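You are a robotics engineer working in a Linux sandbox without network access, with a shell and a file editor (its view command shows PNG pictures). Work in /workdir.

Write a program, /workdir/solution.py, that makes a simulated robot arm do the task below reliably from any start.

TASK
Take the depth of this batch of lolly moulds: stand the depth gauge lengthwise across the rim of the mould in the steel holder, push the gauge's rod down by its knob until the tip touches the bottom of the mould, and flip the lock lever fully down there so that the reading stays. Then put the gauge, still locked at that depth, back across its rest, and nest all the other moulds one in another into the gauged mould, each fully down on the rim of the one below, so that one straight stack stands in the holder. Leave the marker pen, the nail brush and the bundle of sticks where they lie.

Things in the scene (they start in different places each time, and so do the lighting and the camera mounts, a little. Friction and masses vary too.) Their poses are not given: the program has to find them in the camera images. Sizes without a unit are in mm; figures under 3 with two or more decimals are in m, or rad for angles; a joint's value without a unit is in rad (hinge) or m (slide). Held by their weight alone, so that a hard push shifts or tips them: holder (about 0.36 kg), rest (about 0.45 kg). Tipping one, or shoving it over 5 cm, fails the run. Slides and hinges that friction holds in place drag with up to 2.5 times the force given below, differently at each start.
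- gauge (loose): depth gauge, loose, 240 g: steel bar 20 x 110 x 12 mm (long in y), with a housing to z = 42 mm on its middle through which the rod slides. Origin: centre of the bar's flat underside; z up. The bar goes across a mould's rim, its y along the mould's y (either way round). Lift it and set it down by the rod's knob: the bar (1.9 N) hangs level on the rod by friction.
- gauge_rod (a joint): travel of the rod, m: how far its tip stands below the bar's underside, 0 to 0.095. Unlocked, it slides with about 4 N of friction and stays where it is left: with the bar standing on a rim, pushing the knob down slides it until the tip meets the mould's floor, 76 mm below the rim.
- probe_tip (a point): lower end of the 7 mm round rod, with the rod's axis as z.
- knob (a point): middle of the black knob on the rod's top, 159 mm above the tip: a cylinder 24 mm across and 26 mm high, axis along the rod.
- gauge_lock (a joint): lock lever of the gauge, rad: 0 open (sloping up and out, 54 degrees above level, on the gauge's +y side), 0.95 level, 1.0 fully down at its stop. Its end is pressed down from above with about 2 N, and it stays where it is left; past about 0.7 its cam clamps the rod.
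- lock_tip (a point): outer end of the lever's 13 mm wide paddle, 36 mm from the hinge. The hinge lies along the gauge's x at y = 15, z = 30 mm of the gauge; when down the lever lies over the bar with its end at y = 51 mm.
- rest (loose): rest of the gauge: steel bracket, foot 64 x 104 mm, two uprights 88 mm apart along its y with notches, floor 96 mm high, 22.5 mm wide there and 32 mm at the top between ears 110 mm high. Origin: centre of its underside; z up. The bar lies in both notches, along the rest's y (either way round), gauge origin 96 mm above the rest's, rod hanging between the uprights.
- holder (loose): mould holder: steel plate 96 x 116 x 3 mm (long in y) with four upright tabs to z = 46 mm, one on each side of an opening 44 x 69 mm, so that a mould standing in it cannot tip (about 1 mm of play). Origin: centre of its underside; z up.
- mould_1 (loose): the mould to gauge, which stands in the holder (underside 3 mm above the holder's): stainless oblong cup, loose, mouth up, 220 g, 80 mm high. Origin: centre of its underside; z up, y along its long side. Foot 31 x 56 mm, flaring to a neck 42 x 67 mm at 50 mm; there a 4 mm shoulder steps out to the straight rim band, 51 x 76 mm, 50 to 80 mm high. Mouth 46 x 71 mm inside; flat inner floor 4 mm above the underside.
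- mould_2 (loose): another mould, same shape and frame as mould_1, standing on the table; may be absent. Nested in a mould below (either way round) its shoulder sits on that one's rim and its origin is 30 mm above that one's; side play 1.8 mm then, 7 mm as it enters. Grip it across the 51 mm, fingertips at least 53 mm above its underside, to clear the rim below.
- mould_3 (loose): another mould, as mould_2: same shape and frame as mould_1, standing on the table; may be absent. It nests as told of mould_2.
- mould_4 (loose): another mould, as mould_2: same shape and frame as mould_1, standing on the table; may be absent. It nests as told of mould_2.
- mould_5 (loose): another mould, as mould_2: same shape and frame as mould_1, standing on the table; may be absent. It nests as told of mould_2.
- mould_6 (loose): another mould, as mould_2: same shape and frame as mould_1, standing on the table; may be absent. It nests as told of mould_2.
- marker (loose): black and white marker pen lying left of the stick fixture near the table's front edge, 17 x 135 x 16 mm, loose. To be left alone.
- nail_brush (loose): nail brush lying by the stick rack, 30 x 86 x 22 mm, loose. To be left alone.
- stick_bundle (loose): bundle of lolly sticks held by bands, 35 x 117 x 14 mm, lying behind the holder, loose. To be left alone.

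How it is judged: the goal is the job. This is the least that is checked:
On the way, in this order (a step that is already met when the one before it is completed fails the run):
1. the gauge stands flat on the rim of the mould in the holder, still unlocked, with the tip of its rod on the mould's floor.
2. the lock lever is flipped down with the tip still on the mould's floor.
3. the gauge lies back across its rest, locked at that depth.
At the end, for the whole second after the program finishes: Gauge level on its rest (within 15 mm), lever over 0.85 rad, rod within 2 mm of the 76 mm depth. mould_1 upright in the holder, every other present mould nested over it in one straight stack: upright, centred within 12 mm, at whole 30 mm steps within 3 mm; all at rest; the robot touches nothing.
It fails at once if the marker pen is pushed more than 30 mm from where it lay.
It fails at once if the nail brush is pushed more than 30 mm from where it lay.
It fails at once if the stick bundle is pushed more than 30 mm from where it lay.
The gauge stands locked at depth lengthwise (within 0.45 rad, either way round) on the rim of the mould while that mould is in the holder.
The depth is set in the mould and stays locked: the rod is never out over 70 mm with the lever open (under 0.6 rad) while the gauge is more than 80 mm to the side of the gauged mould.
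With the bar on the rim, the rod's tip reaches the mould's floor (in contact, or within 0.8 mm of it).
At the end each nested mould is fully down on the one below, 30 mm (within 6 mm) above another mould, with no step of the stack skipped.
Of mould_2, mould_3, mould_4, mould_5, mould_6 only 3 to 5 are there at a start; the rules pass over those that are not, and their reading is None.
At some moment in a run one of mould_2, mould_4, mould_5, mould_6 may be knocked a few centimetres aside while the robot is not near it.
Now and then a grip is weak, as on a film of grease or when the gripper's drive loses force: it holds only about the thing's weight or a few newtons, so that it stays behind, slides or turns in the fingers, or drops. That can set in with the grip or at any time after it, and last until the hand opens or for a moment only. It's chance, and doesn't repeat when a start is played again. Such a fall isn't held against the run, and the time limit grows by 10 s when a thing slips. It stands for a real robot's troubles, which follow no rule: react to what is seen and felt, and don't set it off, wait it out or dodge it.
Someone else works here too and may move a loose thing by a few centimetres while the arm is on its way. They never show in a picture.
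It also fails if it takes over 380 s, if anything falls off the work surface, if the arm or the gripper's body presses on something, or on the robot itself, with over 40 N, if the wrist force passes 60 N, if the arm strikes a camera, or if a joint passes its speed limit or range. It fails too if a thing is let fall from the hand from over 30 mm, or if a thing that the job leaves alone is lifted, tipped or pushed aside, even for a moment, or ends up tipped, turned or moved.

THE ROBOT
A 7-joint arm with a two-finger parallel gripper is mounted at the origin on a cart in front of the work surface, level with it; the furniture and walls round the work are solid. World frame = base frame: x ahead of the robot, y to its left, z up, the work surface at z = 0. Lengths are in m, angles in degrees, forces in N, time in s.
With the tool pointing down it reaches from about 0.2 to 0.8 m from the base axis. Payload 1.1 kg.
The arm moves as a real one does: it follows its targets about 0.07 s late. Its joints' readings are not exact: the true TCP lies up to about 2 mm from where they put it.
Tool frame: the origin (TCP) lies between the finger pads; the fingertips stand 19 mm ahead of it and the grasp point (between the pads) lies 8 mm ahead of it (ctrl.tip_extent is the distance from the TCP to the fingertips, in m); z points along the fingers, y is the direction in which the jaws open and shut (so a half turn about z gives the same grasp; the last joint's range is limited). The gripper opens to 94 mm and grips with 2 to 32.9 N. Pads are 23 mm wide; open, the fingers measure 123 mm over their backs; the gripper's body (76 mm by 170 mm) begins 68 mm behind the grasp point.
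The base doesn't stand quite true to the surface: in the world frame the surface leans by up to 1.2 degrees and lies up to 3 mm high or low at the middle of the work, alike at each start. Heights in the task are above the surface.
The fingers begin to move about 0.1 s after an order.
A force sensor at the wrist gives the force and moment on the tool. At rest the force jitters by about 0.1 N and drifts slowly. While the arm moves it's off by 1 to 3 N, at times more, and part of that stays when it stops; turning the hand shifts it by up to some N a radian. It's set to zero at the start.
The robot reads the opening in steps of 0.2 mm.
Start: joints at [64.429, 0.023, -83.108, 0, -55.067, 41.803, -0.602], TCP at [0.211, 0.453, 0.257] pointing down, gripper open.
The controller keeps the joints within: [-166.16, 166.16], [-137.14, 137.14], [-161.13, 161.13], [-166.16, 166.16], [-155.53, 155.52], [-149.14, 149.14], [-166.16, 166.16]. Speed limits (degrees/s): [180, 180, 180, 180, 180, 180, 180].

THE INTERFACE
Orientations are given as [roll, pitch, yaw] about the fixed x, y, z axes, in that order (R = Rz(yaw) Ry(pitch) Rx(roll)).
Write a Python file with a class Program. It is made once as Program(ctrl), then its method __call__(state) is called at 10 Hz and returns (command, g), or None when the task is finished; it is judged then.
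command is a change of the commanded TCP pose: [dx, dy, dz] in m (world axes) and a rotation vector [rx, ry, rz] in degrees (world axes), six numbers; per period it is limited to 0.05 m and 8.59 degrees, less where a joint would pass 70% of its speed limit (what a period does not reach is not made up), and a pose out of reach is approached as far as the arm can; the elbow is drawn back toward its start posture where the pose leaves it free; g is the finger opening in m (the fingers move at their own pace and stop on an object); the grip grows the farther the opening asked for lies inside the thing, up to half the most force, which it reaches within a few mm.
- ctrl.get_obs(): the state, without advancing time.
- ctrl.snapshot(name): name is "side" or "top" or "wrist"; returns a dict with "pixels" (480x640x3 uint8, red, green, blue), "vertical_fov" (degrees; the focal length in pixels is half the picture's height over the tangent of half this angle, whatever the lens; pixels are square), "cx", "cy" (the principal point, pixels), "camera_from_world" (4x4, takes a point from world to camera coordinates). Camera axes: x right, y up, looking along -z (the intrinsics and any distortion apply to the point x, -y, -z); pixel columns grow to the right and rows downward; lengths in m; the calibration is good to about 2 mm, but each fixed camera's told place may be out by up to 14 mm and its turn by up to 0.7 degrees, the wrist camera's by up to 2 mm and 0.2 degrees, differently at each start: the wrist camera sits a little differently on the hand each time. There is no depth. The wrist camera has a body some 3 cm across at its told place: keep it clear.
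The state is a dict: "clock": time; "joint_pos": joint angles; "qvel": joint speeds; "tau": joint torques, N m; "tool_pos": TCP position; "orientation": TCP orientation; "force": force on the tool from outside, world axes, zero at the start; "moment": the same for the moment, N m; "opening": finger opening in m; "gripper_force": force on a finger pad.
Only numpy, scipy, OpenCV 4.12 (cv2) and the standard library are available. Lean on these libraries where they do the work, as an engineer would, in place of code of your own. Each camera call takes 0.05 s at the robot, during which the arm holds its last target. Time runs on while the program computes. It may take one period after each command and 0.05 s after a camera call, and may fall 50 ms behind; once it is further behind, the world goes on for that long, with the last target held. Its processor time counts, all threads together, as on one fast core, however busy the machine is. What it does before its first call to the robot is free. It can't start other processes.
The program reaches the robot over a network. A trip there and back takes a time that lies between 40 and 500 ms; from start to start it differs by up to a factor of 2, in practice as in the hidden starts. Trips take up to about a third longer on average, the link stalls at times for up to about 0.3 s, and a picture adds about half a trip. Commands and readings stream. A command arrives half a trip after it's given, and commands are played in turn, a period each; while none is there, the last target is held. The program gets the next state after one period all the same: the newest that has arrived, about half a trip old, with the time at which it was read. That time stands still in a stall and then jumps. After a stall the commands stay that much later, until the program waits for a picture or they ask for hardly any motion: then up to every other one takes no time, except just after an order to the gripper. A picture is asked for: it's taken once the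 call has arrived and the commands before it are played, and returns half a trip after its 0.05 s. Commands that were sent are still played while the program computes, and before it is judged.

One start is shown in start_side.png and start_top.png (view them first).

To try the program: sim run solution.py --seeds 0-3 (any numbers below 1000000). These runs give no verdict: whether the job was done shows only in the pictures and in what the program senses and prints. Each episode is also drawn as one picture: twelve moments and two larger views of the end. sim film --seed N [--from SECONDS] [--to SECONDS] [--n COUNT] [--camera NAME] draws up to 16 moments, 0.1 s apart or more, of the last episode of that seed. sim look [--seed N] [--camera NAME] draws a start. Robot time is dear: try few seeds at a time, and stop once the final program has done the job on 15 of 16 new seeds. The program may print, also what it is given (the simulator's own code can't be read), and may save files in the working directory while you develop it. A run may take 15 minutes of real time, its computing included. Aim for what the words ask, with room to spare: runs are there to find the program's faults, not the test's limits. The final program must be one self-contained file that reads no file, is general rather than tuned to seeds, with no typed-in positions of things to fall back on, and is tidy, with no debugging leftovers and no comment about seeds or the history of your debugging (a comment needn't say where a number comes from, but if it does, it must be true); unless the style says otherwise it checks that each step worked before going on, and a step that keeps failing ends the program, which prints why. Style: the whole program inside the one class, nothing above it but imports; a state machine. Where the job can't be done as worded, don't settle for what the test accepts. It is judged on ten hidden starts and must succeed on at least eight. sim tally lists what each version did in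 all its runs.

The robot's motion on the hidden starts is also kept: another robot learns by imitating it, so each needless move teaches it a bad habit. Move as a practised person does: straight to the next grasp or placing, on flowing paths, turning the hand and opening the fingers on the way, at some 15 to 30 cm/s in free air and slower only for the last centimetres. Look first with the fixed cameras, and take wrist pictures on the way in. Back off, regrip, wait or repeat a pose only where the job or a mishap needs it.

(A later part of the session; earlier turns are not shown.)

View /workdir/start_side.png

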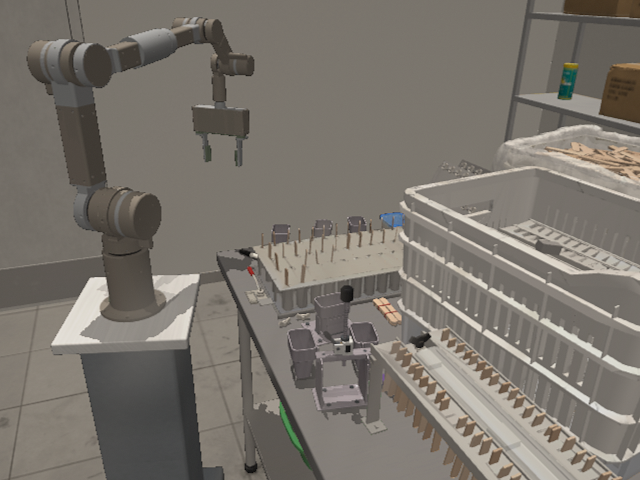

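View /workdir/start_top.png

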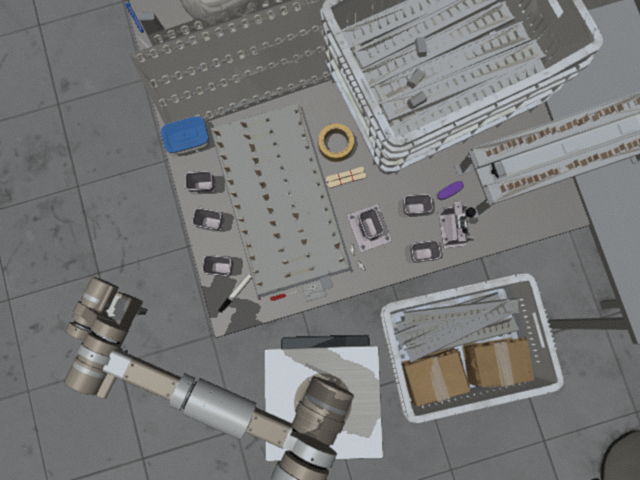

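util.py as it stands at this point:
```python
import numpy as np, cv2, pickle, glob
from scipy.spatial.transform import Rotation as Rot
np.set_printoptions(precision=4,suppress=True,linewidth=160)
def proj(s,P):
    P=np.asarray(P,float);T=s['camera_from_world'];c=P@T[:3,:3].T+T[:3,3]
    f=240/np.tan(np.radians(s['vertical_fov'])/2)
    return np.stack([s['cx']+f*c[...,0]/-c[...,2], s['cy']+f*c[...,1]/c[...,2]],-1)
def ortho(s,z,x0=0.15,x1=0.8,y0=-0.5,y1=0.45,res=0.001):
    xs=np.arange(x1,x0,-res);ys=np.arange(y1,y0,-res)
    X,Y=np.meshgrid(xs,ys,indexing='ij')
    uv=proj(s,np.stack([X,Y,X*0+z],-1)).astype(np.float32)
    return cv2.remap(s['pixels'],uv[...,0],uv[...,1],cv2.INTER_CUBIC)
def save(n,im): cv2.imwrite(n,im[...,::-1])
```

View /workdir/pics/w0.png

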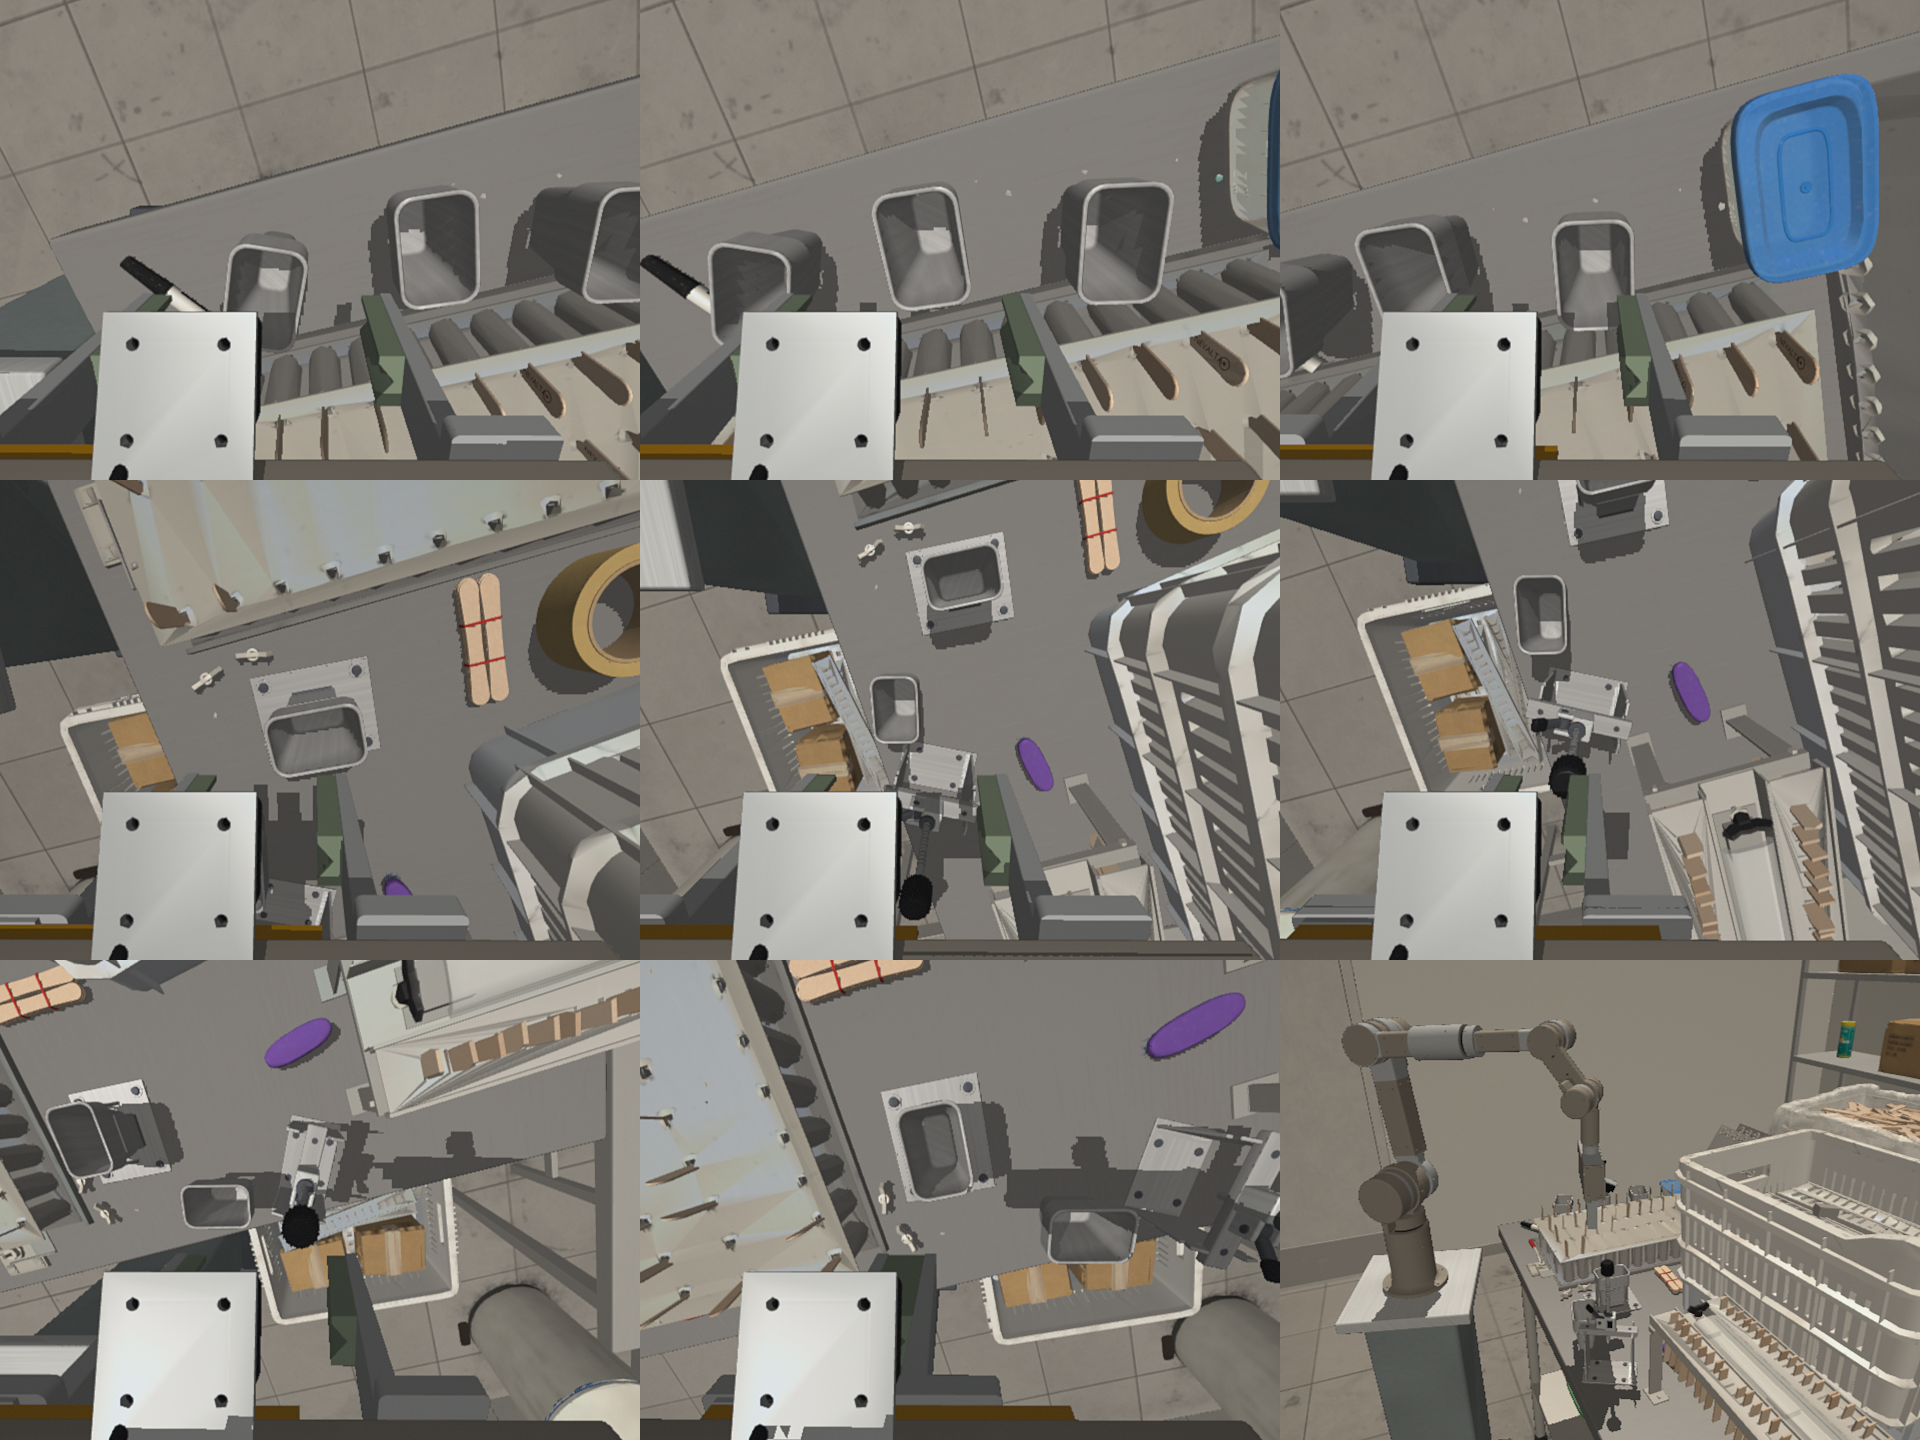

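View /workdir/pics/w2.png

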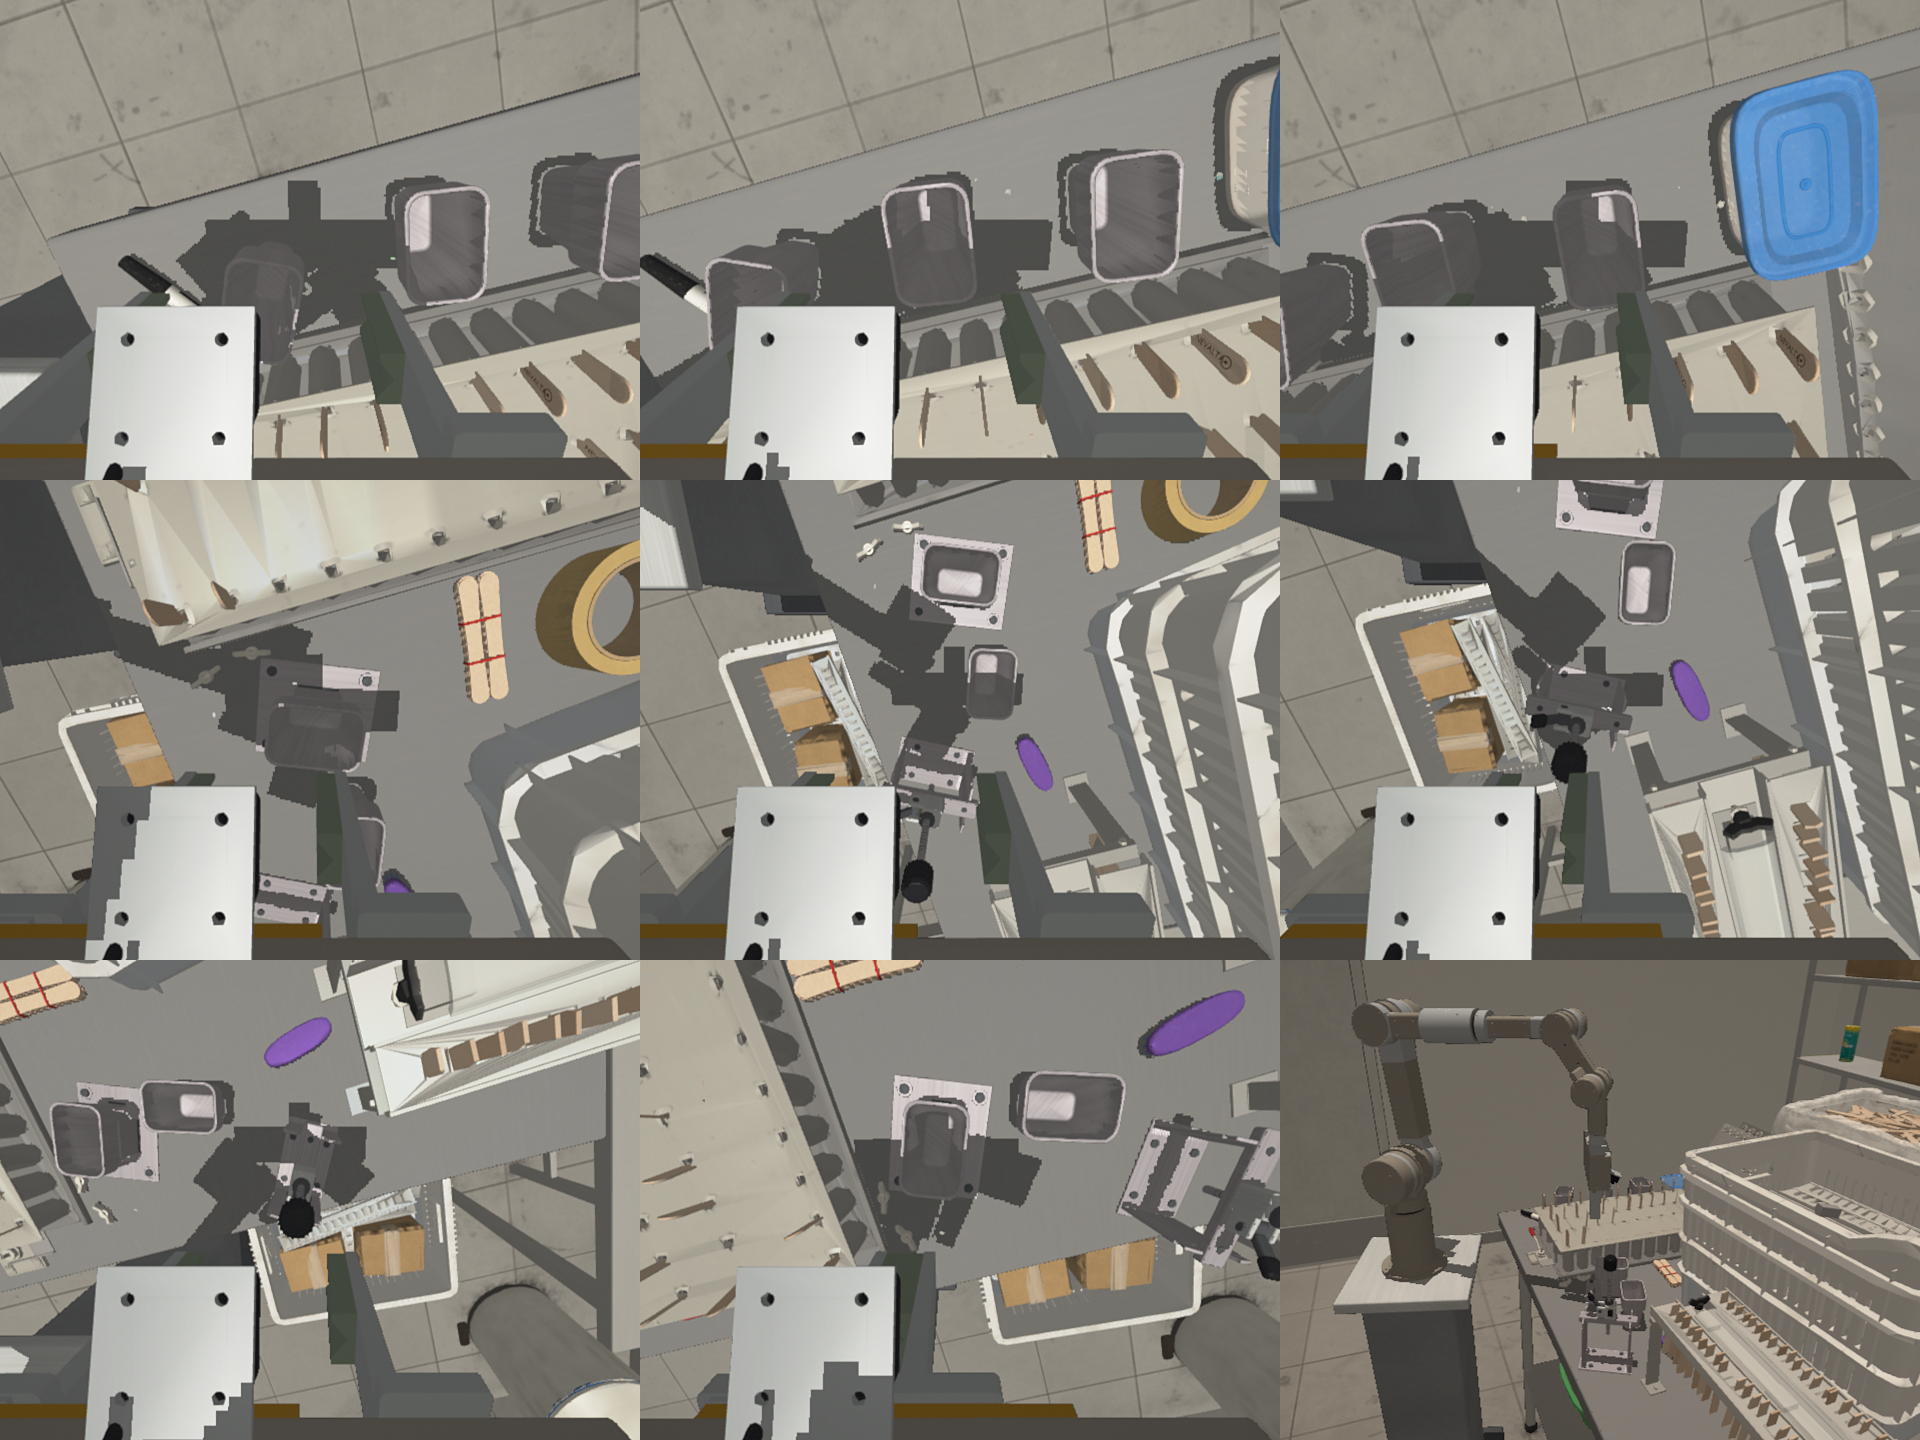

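```bash
cd /workdir; python3 -c "
from util import *
fs=sorted(glob.glob('data/w_*'))
rows=[]
for k,f in enumerate(fs):
    P,L=pickle.load(open(f,'rb'))
    W={p['tag']:p['pixels'] for p in P if p['cam']=='wrist'}
    def cr(t,x,y): 
        a=W[t][y-75:y+75,x-75:x+75].astype(float);a=np.clip((np.log(a+5)-np.log(20))/np.log(11),0,1)*255
        return cv2.resize(a.astype('u1'),None,fx=3,fy=3,interpolation=cv2.INTER_CUBIC)
    rows.append(np.hstack([cr('m2',285,245),cr('h90',315,245),cr('g90',300,245),cr('g180',305,215)]))
save('pics/a.png',np.vstack(rows))
"
```

View /workdir/pics/a.png

View /workdir/pics/film_12_3.png

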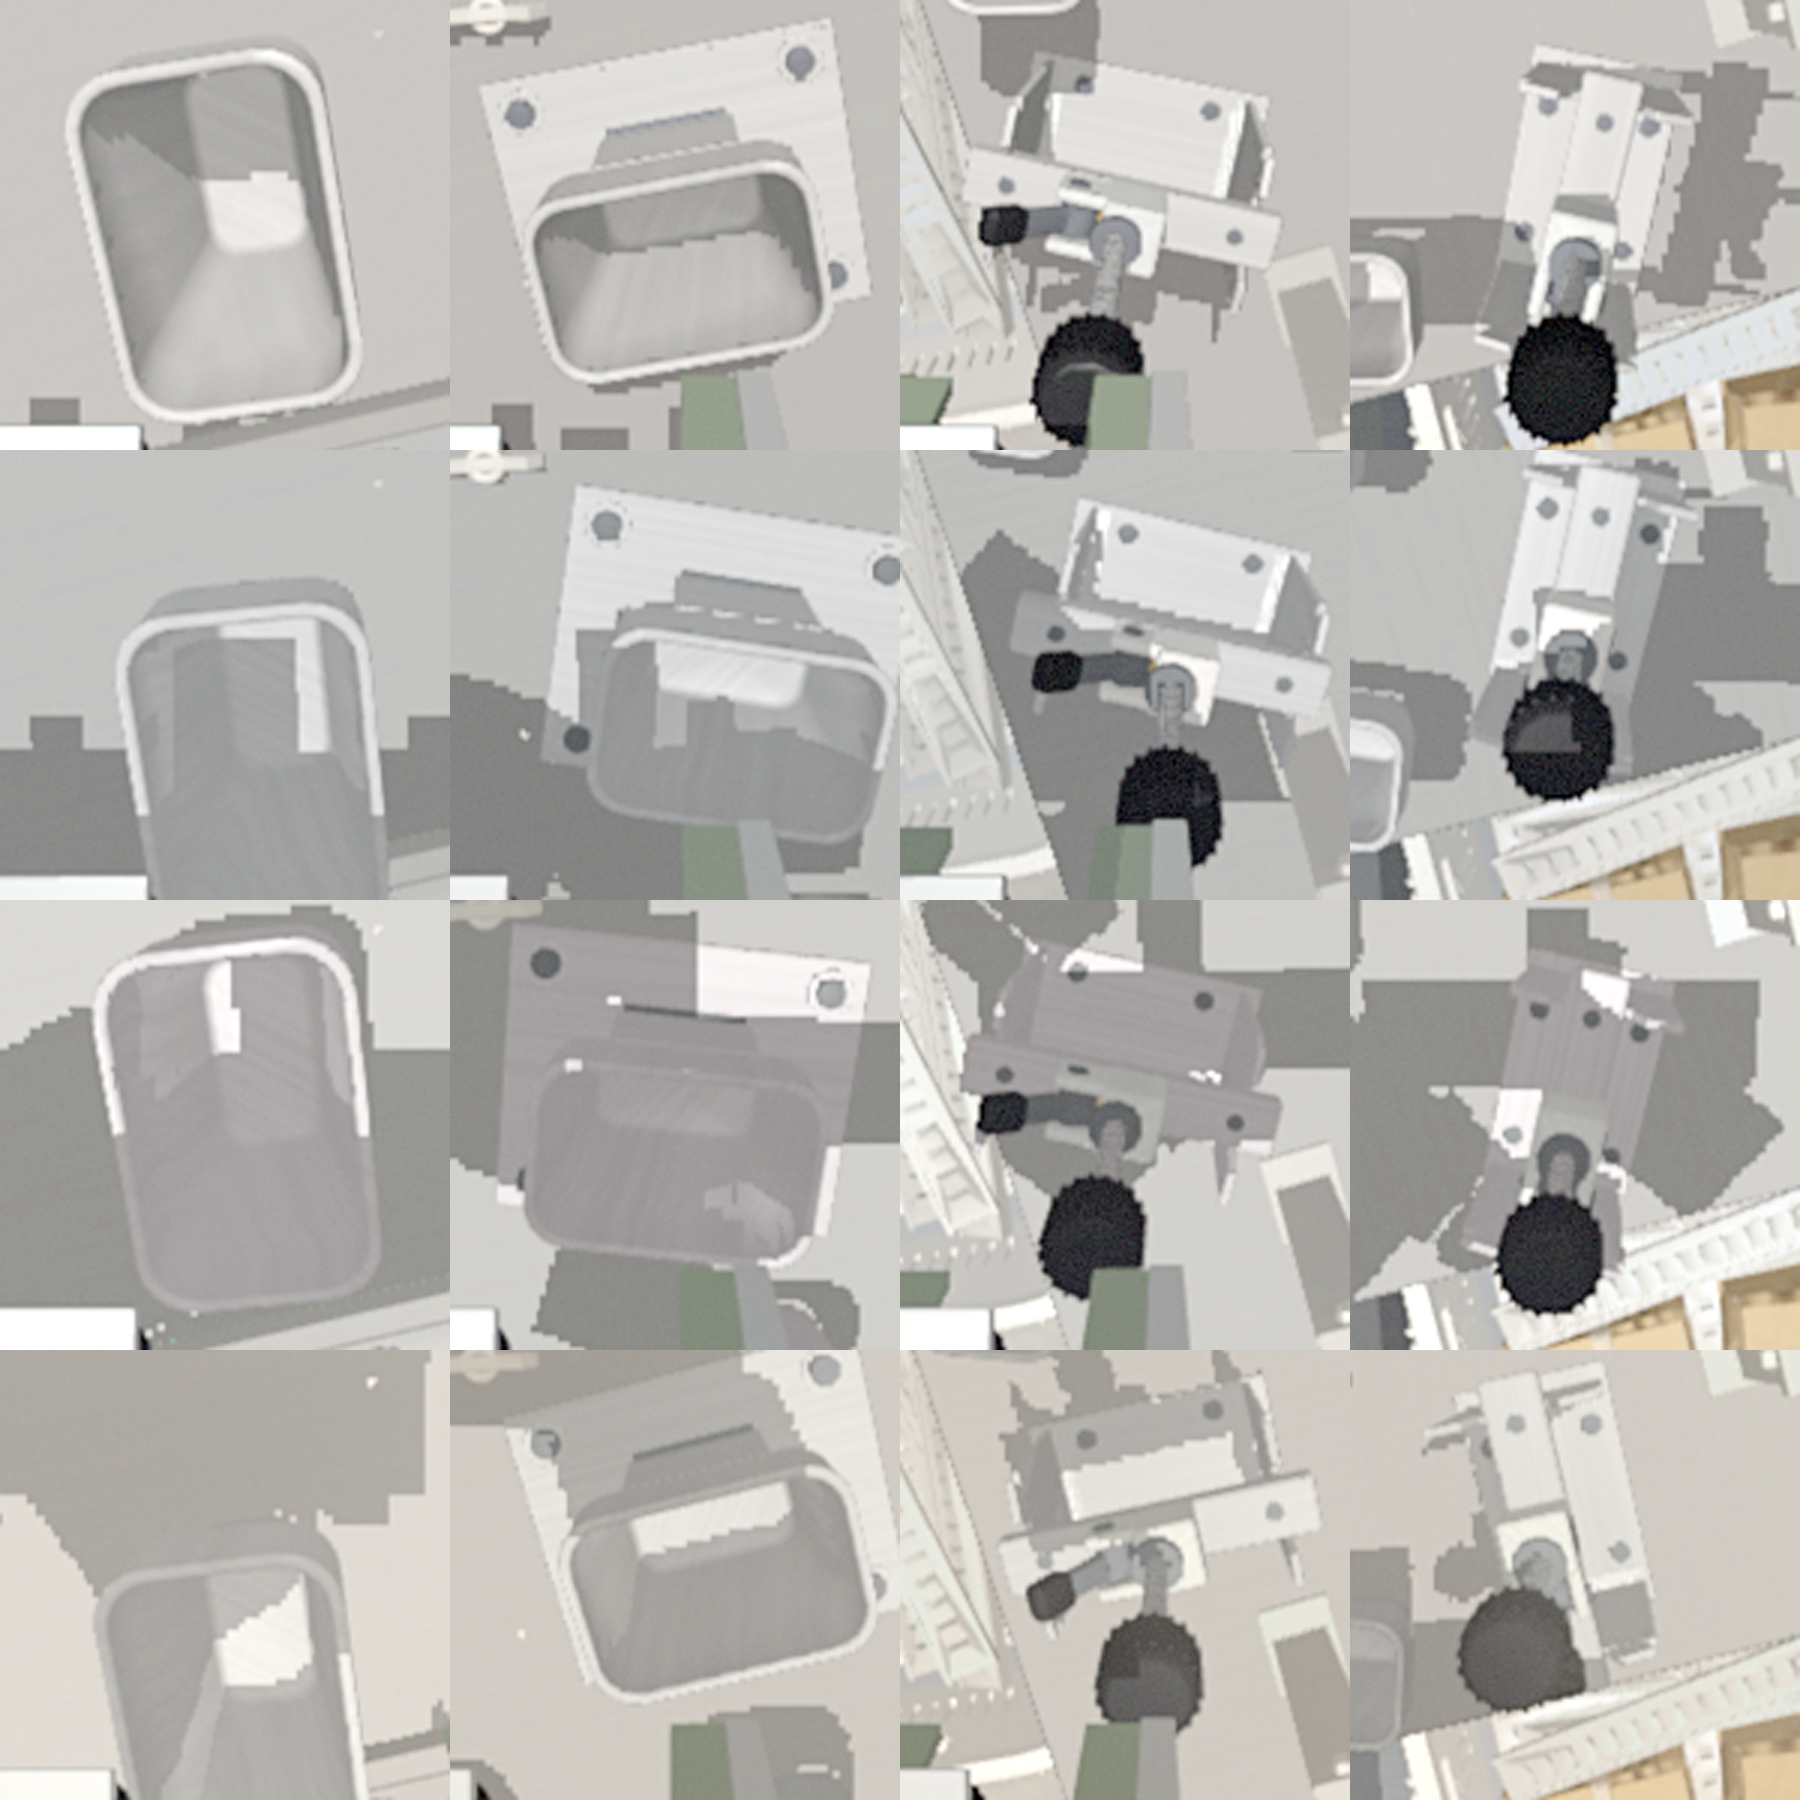

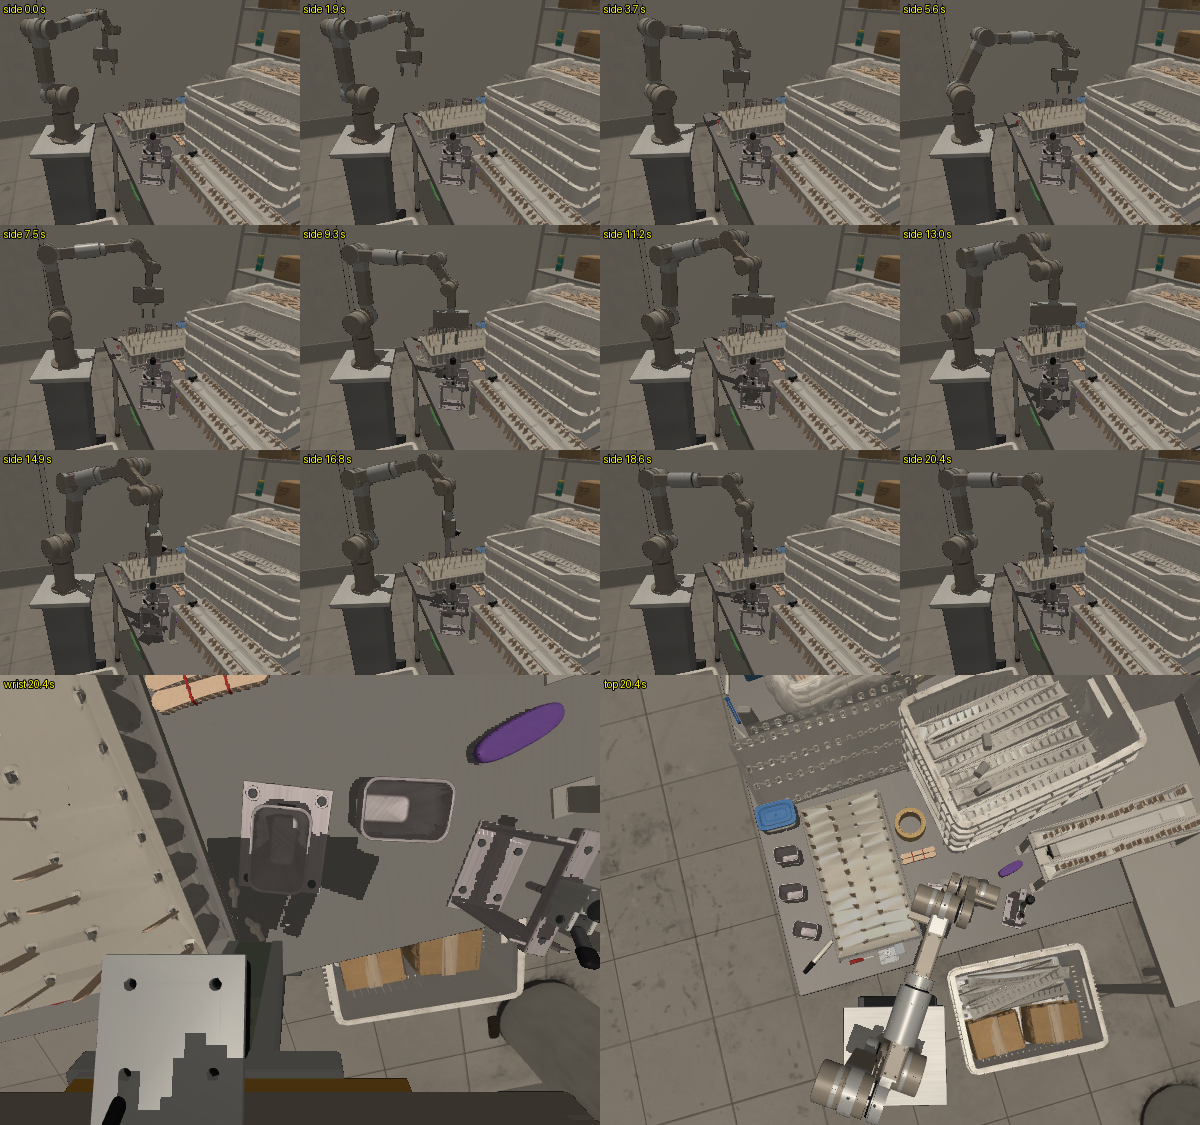

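```bash
cd /workdir; cat > vis.py <<'E'
from util import *
from scipy.optimize import least_squares
from scipy.ndimage import map_coordinates
import time
def outline(w,l,r,z,sign,step=0.003,c=(0,0)):
    """rows: x,y,z,nx,ny,sign ; sign +1 brighter inside"""
    rows=[]
    a,b=w/2-r,l/2-r
    for k,(sx,sy) in enumerate([(1,1),(-1,1),(-1,-1),(1,-1)]):
        n=max(int(round(np.pi/2*r/step)),2) if r>0 else 0
        for t in (k+(np.arange(n)+.5)/max(n,1))*np.pi/2:
            rows.append([sx*a+r*np.cos(t),sy*b+r*np.sin(t),z,np.cos(t),np.sin(t),sign])
    for s in (1,-1):
        n=int(2*b/step)
        for t in (np.arange(n)+.5)/max(n,1)*2-1: rows.append([s*w/2,t*b,z,s,0,sign])
        n=int(2*a/step)
        for t in (np.arange(n)+.5)/max(n,1)*2-1: rows.append([t*a,s*l/2,z,0,s,sign])
    m=np.array(rows);m[:,:2]+=c
    return m
def place(m,p):
    c,s=np.cos(p[3]),np.sin(p[3]);R=np.array([[c,-s,0],[s,c,0],[0,0,1]])
    return m[:,:3]@R.T+p[:3], m[:,3:5]@R[:,:2].T
def prep(s):
    s['log']=np.log(s['pixels'].astype('f4').mean(2)+8)
def samp(s,P):
    uv=proj(s,P).astype('f4')
    return cv2.remap(s['log'],uv[...,0],uv[...,1],cv2.INTER_LINEAR,borderMode=cv2.BORDER_REPLICATE)
def search(s,m,c,z,rad,yaws,res=0.001,eps=0.02):
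    h=int(np.hypot(m[:,0],m[:,1]).max()/res)+2;n=int(rad/res)
    g=np.arange(-n-h,n+h+1)*res
    X,Y=np.meshgrid(c[0]+g,c[1]+g,indexing='ij')
    tot=np.zeros((len(yaws),2*n+1,2*n+1),'f4')
    for zz in np.unique(m[:,2]):
        I=cv2.GaussianBlur(samp(s,np.dstack([X,Y,X*0+z+zz])),(0,0),0.7)
        G=np.dstack(np.gradient(I));G/=np.sqrt((G**2).sum(2,keepdims=True)+eps**2)
        mm=m[m[:,2]==zz]
        for k,y in enumerate(yaws):
            P,N=place(mm,[0,0,0,y]);T=np.zeros((2*h+1,2*h+1,2),'f4')
            ij=np.round(P[:,:2]/res).astype(int)+h
            np.add.at(T,(ij[:,0],ij[:,1]),-N[:,:2]*mm[:,5:6])
            tot[k]+=cv2.matchTemplate(G,T,cv2.TM_CCORR)
    tot/=np.abs(m[:,5]).sum()
    return tot,g[h:-h]
def best(s,m,c,z,rad,yaws,**k):
    t,g=search(s,m,c,z,rad,yaws,**k);a,i,j=np.unravel_index(t.argmax(),t.shape)
    return np.array([c[0]+g[i],c[1]+g[j],z,yaws[a]]),t.max()
def refine(s,m,p,free=(0,1,2,3),reach=(0.0025,0.0015,0.001)):
    p=np.array(p,float);free=list(free)
    for r in reach:
        P,N=place(m,p);t=np.linspace(-r-.0005,r+.0005,int(2*(r+.0005)/.00025)+1)
        prof=samp(s,P[:,None]+N[:,None]*t[None,:,None])
        d=(prof[:,:-4]-prof[:,4:])*np.sign(m[:,5:6]);t=t[2:-2]
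        k=d.argmax(1);pk=d.max(1)
        w=np.clip(d-.6*pk[:,None],0,None)+1e-9
        off=(w*t).sum(1)/w.sum(1)
        ok=(k>0)&(k<len(t)-1)&(pk>0.012)
        uv=proj(s,P+N*off[:,None]);tan=proj(s,P+N*off[:,None]+np.cross(N,[0,0,1])*1e-4)-uv
        nn=tan[:,::-1]*[1,-1];nn/=np.linalg.norm(nn,axis=1,keepdims=True)
        wt=ok*np.minimum(pk/0.04,1)
        def res(x):
            q=p.copy();q[free]=x
            return ((proj(s,place(m,q)[0])-uv)*nn).sum(1)*wt
        o=least_squares(res,p[free],loss='cauchy',f_scale=0.5,x_scale=np.array([.001,.001,.003,.02])[free],max_nfev=8)
        p[free]=o.x
    return p,np.mean(ok&(np.abs(o.fun)<0.7*wt))
def draw(s,ms,sc=4,half=75):
    P=np.vstack([place(m,p)[0] for m,p in ms]);uv=proj(s,P);c=np.round((uv.max(0)+uv.min(0))/2).astype(int)
    a=np.clip((np.log(s['pixels'].astype('f4')+5)-np.log(20))/np.log(11),0,1)*255
    M=np.array([[sc,0,(half-c[0])*sc],[0,sc,(half-c[1])*sc]],float)
    im=cv2.warpAffine(a.astype('u1'),M,(2*half*sc,2*half*sc),flags=cv2.INTER_CUBIC)
    for u in uv: cv2.circle(im,tuple(np.round((u-c+half)*sc).astype(int).tolist()),1,(255,0,0),-1)
    return im
def sheet(ims,n,name):
    while len(ims)%n: ims.append(ims[0]*0)
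    save(name,np.vstack([np.hstack(ims[i:i+n]) for i in range(0,len(ims),n)]))
RIM=np.vstack([outline(.051,.076,.0115,.08,1),outline(.046,.071,.009,.08,-1)])
E
cat > t1.py <<'E'
from vis import *
ims=[]
for f in sorted(glob.glob('data/w_*')):
    P,L=pickle.load(open(f,'rb'));W={p['tag']:p for p in P if p['cam']=='wrist'}
    for tag,c,z in [('m1',(.5,.32),0),('m2',(.5,.32),0),('m2',(.6,.33),0),('m3',(.6,.33),0),('h90',(.47,-.15),.003),('h180',(.47,-.15),.003),('g_far',(.47,-.15),.003),('g_far',(.4,-.28),0),('g90',(.4,-.28),0),('g180',(.4,-.28),0),('g180',(.52,-.28),0)]:
        s=W[tag];prep(s);t0=time.time()
        p,sc=best(s,RIM,c,z,.05,np.radians(np.arange(0,180,4)));t1=time.time()
        q,inl=refine(s,RIM,p);q2,_=refine(s,RIM,q,(0,1,2,3))
        print(tag,'%.2f %.2f'%(sc,inl),q2[:3]*1000-[0,0,z*1000],np.degrees(q2[3]).round(1),'%.2f %.2f'%(t1-t0,time.time()-t1))
        if tag in('m3','h90','h180'): ims.append(draw(s,[(RIM,q2)],3))
    print()
sheet(ims,4,'pics/a.png')
E
python3 t1.py
```

View /workdir/pics/a.png

```text
m1 0.41 0.45 [497.7916 295.8621  -4.0679] 97.7 0.10 0.02
m2 0.43 0.40 [515.7254 301.1778  -0.543 ] 99.4 0.09 0.02
m2 0.37 0.38 [638.7654 303.5587   0.7128] 92.8 0.09 0.02
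m3 0.34 0.36 [610.7684 331.5941   8.0762] 92.9 0.10 0.01
h90 0.59 0.91 [ 481.6829 -157.4356    5.6751] 101.2 0.10 0.01
h180 0.45 0.87 [ 480.4006 -156.5078    4.5461] 101.3 0.10 0.01
g_far 0.37 0.41 [ 500.5954 -162.6533   13.4956] 10.8 0.09 0.01
g_far 0.71 0.96 [ 408.6214 -293.2008    6.577 ] 0.3 0.09 0.01
g90 0.72 0.99 [ 408.3254 -294.5965    5.2757] 0.6 0.09 0.01
g180 0.67 0.95 [ 407.4475 -293.4813    4.8482] 0.9 0.09 0.01
g180 0.28 0.37 [ 488.5044 -231.9258   -5.8728] 102.1 0.09 0.01

m1 0.48 0.59 [515.0246 290.1333  -2.1473] 5.4 0.09 0.02
m2 0.32 0.38 [496.7944 305.0788  -1.093 ] 96.6 0.09 0.01
m2 0.41 0.62 [629.1841 310.8646  -2.6924] 10.1 0.09 0.02
m3 0.33 0.68 [622.1944 316.7775   8.8876] 10.2 0.10 0.01
h90 0.48 0.75 [ 497.4479 -160.7786    7.0176] 81.0 0.10 0.01
h180 0.31 0.39 [ 482.1724 -158.8551   -2.9158] 171.0 0.10 0.01
g_far 0.42 0.50 [ 496.462  -162.7252    6.9898] 81.3 0.10 0.01
g_far 0.62 0.86 [ 406.1764 -289.7765    7.4571] 171.0 0.10 0.01
g90 0.72 0.99 [ 405.7605 -291.001     6.9226] 171.0 0.09 0.01
g180 0.67 0.93 [ 405.9634 -289.7432    7.1425] 171.3 0.09 0.01
g180 0.60 0.94 [ 531.8934 -279.7675    8.087 ] 177.6 0.09 0.01

m1 0.40 0.60 [512.6835 313.0795  -2.5032] 6.3 0.09 0.01
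m2 0.40 0.88 [507.5136 318.4013   8.1711] 6.3 0.09 0.01
m2 0.44 0.39 [624.0621 317.714   -1.6095] 97.5 0.09 0.02
m3 0.28 0.37 [614.7027 345.8307   2.3158] 98.7 0.09 0.01
h90 0.31 0.54 [ 482.5309 -153.7106   10.419 ] 83.6 0.09 0.01
h180 0.38 0.76 [ 481.6671 -154.6565    7.1288] 83.7 0.09 0.01
g_far 0.37 0.45 [ 499.1744 -166.9205   14.2178] 173.8 0.09 0.01
g_far 0.30 0.36 [ 388.481  -279.2284   -4.6894] 14.8 0.09 0.01
g90 0.28 0.36 [ 367.2926 -324.8143   -7.9521] 22.3 0.09 0.02
g180 0.24 0.22 [ 350.3884 -277.0012   -3.4568] -0.2 0.09 0.01
g180 0.55 0.95 [ 514.9618 -264.99      7.5526] 177.7 0.09 0.01

m1 0.39 0.53 [504.5418 285.7188   8.4251] 7.4 0.09 0.01
m2 0.33 0.78 [505.751  285.655    7.7711] 7.4 0.09 0.01
m2 0.51 0.61 [627.7199 333.5732  -1.802 ] 1.1 0.09 0.01
m3 0.32 0.34 [633.6501 350.1898   6.5605] 90.5 0.09 0.01
h90 0.39 0.81 [ 492.1177 -147.6115    5.5274] 104.7 0.09 0.01
h180 0.38 0.47 [ 479.4255 -155.4764   -4.8369] 15.0 0.09 0.01
g_far 0.61 0.91 [ 491.1814 -148.7419    6.4322] 104.9 0.09 0.01
g_far 0.69 0.94 [ 402.6213 -292.092     6.9132] 174.4 0.09 0.01
g90 0.63 0.89 [ 402.2787 -293.1488    6.2253] 174.6 0.09 0.01
g180 0.68 0.91 [ 404.3097 -290.736     6.8129] 175.1 0.09 0.01
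g180 0.66 0.99 [ 528.4282 -270.2722    7.635 ] 5.8 0.09 0.01
```

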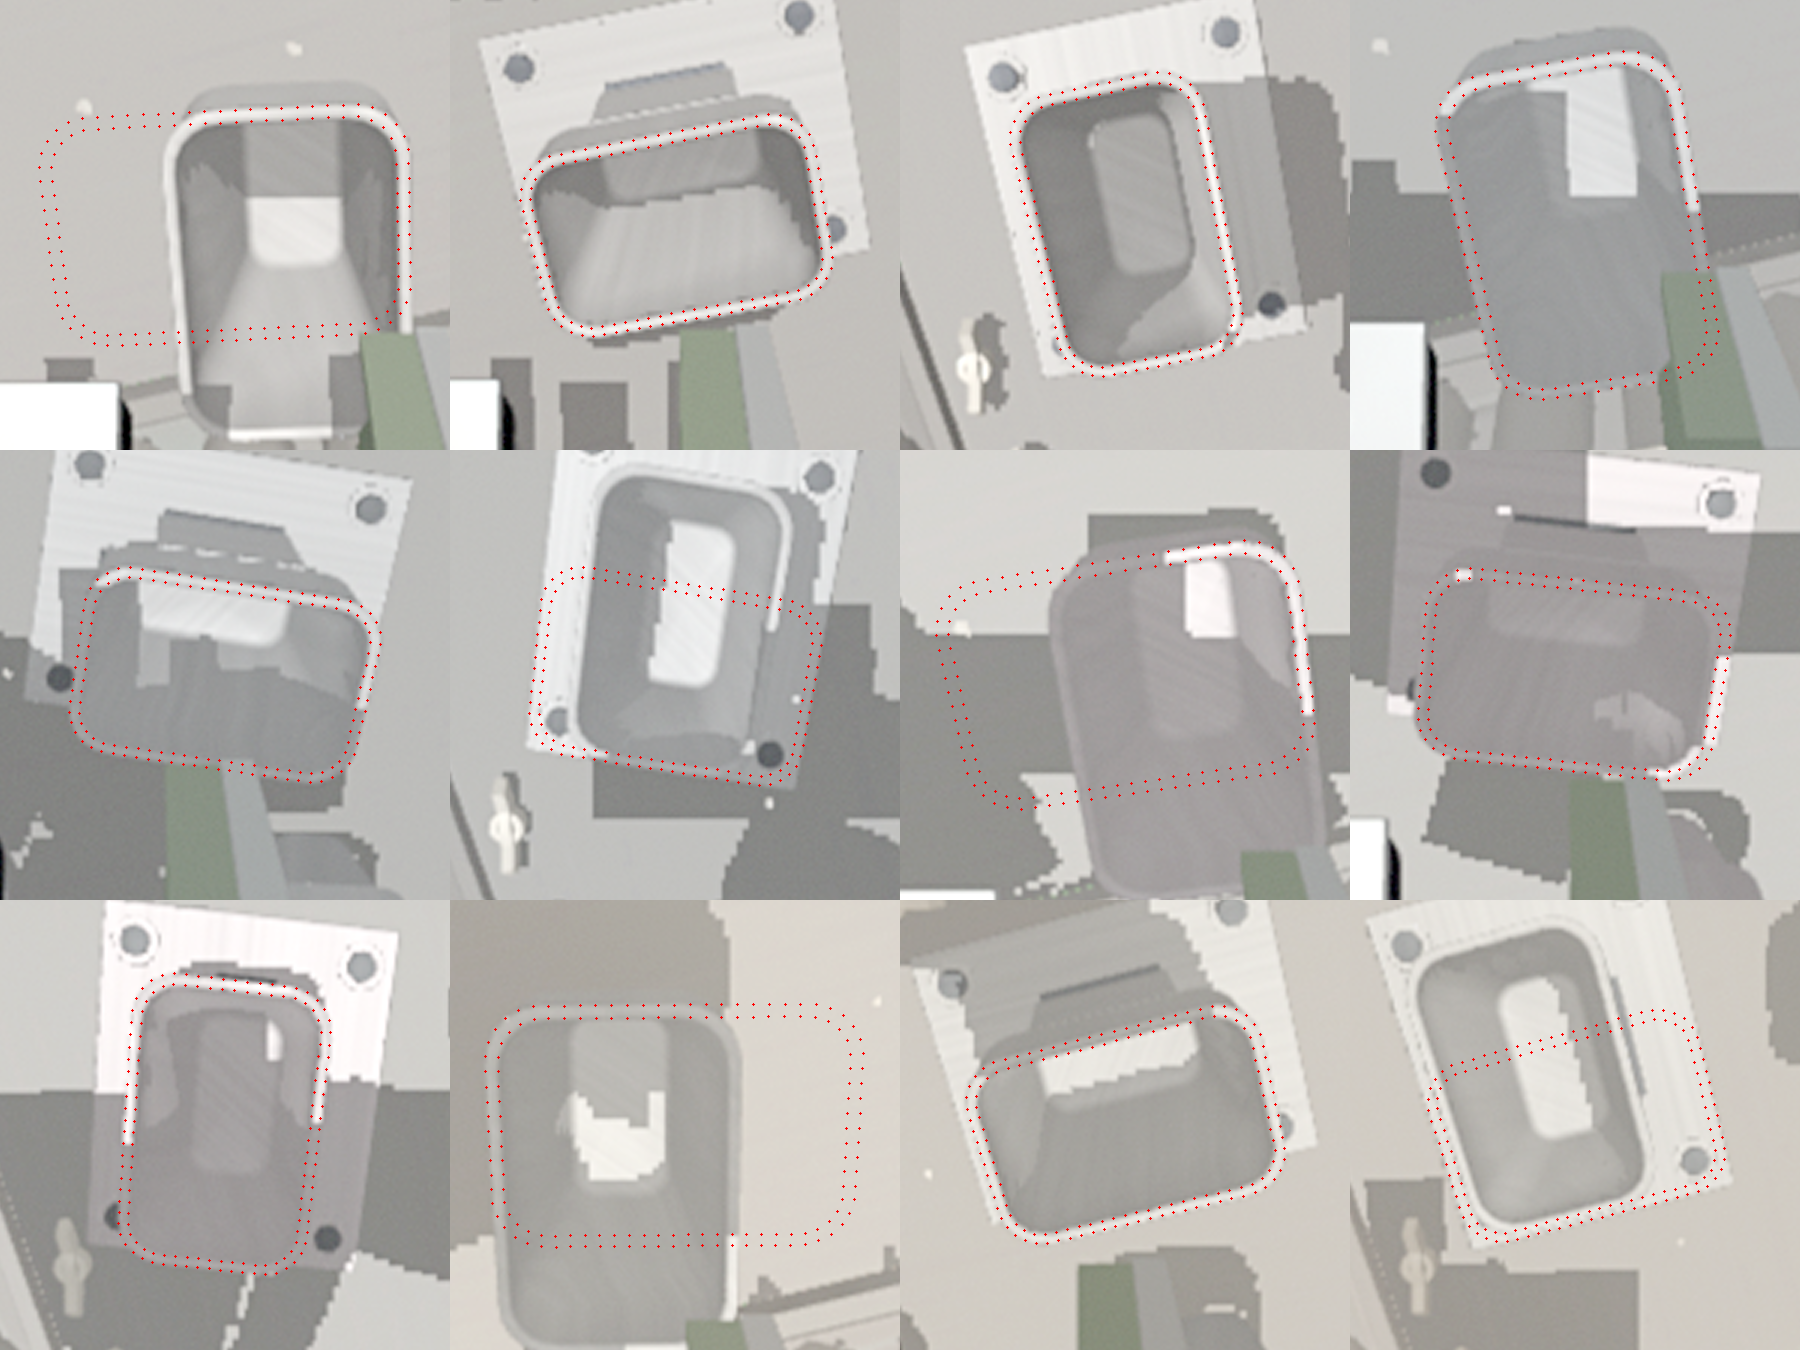

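```bash
cd /workdir; cat > t2.py <<'E'
from vis import *
from scipy.optimize import minimize
obs=[]
for k,f in enumerate(sorted(glob.glob('data/w_*'))):
    P,L=pickle.load(open(f,'rb'));W={p['tag']:p for p in P if p['cam']=='wrist'}
    for nm,c,z,tags in [('a',(.5,.32),0,'start m1 m2'),('b',(.6,.33),0,'m2 m3'),('h',(.47,-.15),.003,'h90 h180 g_far g180'),('c',(.4,-.28),0,'g_far g90 g180 h180'),('d',(.52,-.28),0,'g_far g90 g180 h180')]:
      for tag in tags.split():
        s=W[tag];prep(s)
        p,sc=best(s,RIM,c,z+.007,.05,np.radians(np.arange(0,180,4)))
        q,inl=refine(s,RIM,p);q2,_=refine(s,RIM,q,(0,1,2,3))
        if inl>.6:
            print(k,nm,tag,'%.2f %.2f'%(sc,inl),(q2[:3]*1000-[0,0,z*1000]).round(1),np.degrees(q2[3]).round(1))
            if inl>.85: obs.append((s,q2))
# edge offsets by model point
D=[]
for s,p in obs:
    P,N=place(RIM,p);t=np.linspace(-.002,.002,17)
    prof=samp(s,P[:,None]+N[:,None]*t[None,:,None]);d=(prof[:,:-4]-prof[:,4:])*RIM[:,5:6];w=np.clip(d-.6*d.max(1)[:,None],0,None)+1e-9
    D.append((w*t[2:-2]).sum(1)/w.sum(1))
print((np.median(D,0)*1000).round(1))
E
python3 t2.py
```

```text
0 a m1 0.89 0.91 [501.7 315.4   7.7] 9.0
0 a m2 0.95 0.95 [502.8 315.3   6.4] 9.0
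0 b m2 0.87 0.86 [622.9 319.3   8.7] 2.4
0 b m3 0.73 0.80 [623.9 319.5   7.4] 2.6
0 h h90 0.86 0.91 [ 481.7 -157.4    5.7] 101.2
0 h h180 0.47 0.87 [ 480.4 -156.5    4.5] 101.3
0 h g_far 0.39 0.74 [ 481.6 -158.8    4.8] 101.6
0 h g180 0.87 0.87 [ 480.7 -158.3    5.1] 101.4
0 c g_far 0.92 0.96 [ 408.6 -293.2    6.6] 0.3
0 c g90 0.96 0.99 [ 408.3 -294.6    5.3] 0.6
0 c g180 0.89 0.95 [ 407.4 -293.5    4.8] 0.9
0 c h180 0.76 0.90 [ 407.7 -291.3    5.4] 0.2
1 a m1 0.78 0.82 [509.  296.3   8.3] 6.1
1 a m2 0.68 0.78 [510.1 296.1   7.6] 6.0
1 b m2 0.79 0.86 [621.1 316.6   9.1] 10.2
1 b m3 0.54 0.68 [622.2 316.8   8.9] 10.2
1 h h90 0.61 0.75 [ 497.4 -160.8    7. ] 81.0
1 h g180 0.93 0.97 [ 496.3 -162.1    8. ] 81.4
1 c g_far 0.68 0.87 [ 406.2 -289.8    7.5] 171.0
1 c g90 0.92 0.99 [ 405.8 -291.     6.9] 171.0
1 c g180 0.81 0.93 [ 406.  -289.8    7.2] 171.3
1 c h180 0.46 0.68 [ 406.8 -287.4    6.9] 170.8
1 d g_far 0.94 0.97 [ 531.8 -279.9    8.1] 177.3
1 d g90 0.94 0.99 [ 531.5 -281.1    7.6] 177.2
1 d g180 0.84 0.95 [ 531.9 -279.8    8.1] 177.6
1 d h180 0.86 0.95 [ 532.5 -277.5    6.8] 177.3
2 a m1 0.63 0.73 [506.2 318.5   8.8] 6.6
2 a m2 0.88 0.88 [507.5 318.4   8.2] 6.3
2 b m2 0.74 0.77 [626.9 336.    9.4] 8.3
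2 b m3 0.50 0.64 [628.  336.3  10. ] 8.2
2 h h90 0.45 0.70 [ 480.6 -154.7    7.1] 83.9
2 h h180 0.53 0.76 [ 481.7 -154.7    7.1] 83.7
2 h g180 0.95 0.95 [ 481.1 -156.8    7.5] 83.9
2 d g_far 0.61 0.72 [ 513.3 -264.3    9.9] 177.7
2 d g90 0.86 0.99 [ 513.5 -265.3    6.4] 177.6
2 d g180 0.71 0.95 [ 515.  -265.     7.5] 177.7
2 d h180 0.82 0.92 [ 515.4 -262.7    6.8] 177.7
3 a m1 0.75 0.81 [504.5 285.7   8.4] 7.4
3 a m2 0.66 0.78 [505.7 285.7   7.8] 7.4
3 b m2 0.76 0.87 [620.8 337.7   8.7] 1.0
3 b m3 0.43 0.75 [621.7 337.9   8.4] 0.9
3 h h90 0.50 0.81 [ 492.1 -147.6    5.5] 104.7
3 h h180 0.47 0.86 [ 493.2 -144.8    5. ] 104.8
3 h g_far 0.68 0.91 [ 491.2 -148.7    6.4] 104.9
3 h g180 0.93 0.97 [ 492.8 -147.1    7. ] 105.0
3 c g_far 0.79 0.94 [ 402.6 -292.1    6.9] 174.4
3 c g90 0.72 0.89 [ 402.3 -293.2    6.3] 174.6
3 c g180 0.75 0.89 [ 404.3 -290.7    6.8] 175.1
3 c h180 0.86 0.95 [ 404.7 -288.4    5.8] 174.6
3 d g_far 0.90 0.99 [ 526.8 -271.6    7.4] 6.0
3 d g90 0.86 1.00 [ 526.6 -272.6    6.7] 5.9
3 d g180 0.83 0.99 [ 528.4 -270.3    7.6] 5.8
3 d h180 0.82 0.94 [ 529.1 -267.7    6.8] 6.0
[-0.  -0.1 -0.2 -0.2 -0.2 -0.1 -0.1 -0.1 -0.1 -0.2 -0.2  0.  -0.  -0.2 -0.2 -0.3 -0.3 -0.1 -0.  -0.2 -0.1 -0.1 -0.2 -0.1  0.1  0.2  0.1  0.2  0.2  0.1  0.2
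  0.3  0.2  0.2  0.2  0.2  0.1  0.2  0.1  0.2  0.1  0.   0.1  0.1  0.1  0.   0.1  0.1  0.1  0.1  0.2  0.1  0.2  0.2  0.2  0.2  0.2  0.2  0.2  0.2  0.2  0.3
  0.2  0.2  0.2  0.2  0.2  0.1  0.1  0.1  0.   0.1  0.1  0.1  0.1  0.  -0.2 -0.4 -0.6 -0.5 -0.4 -0.3 -0.4 -0.5 -0.5 -0.2 -0.1 -0.4 -0.5 -0.5 -0.3 -0.3 -0.5
 -0.6 -0.5 -0.2  0.1  0.1  0.2  0.2  0.2  0.1  0.2  0.2  0.2  0.2  0.2  0.2  0.2  0.2  0.2  0.2  0.1 -0.   0.  -0.   0.  -0.   0.1  0.  -0.  -0.   0.1  0.1
  0.2  0.2  0.2  0.2  0.1  0.2  0.2  0.2  0.2  0.2  0.1  0.1  0.1  0.1  0.1  0.   0.   0.   0.   0.   0.   0.  -0.  -0. ]
```

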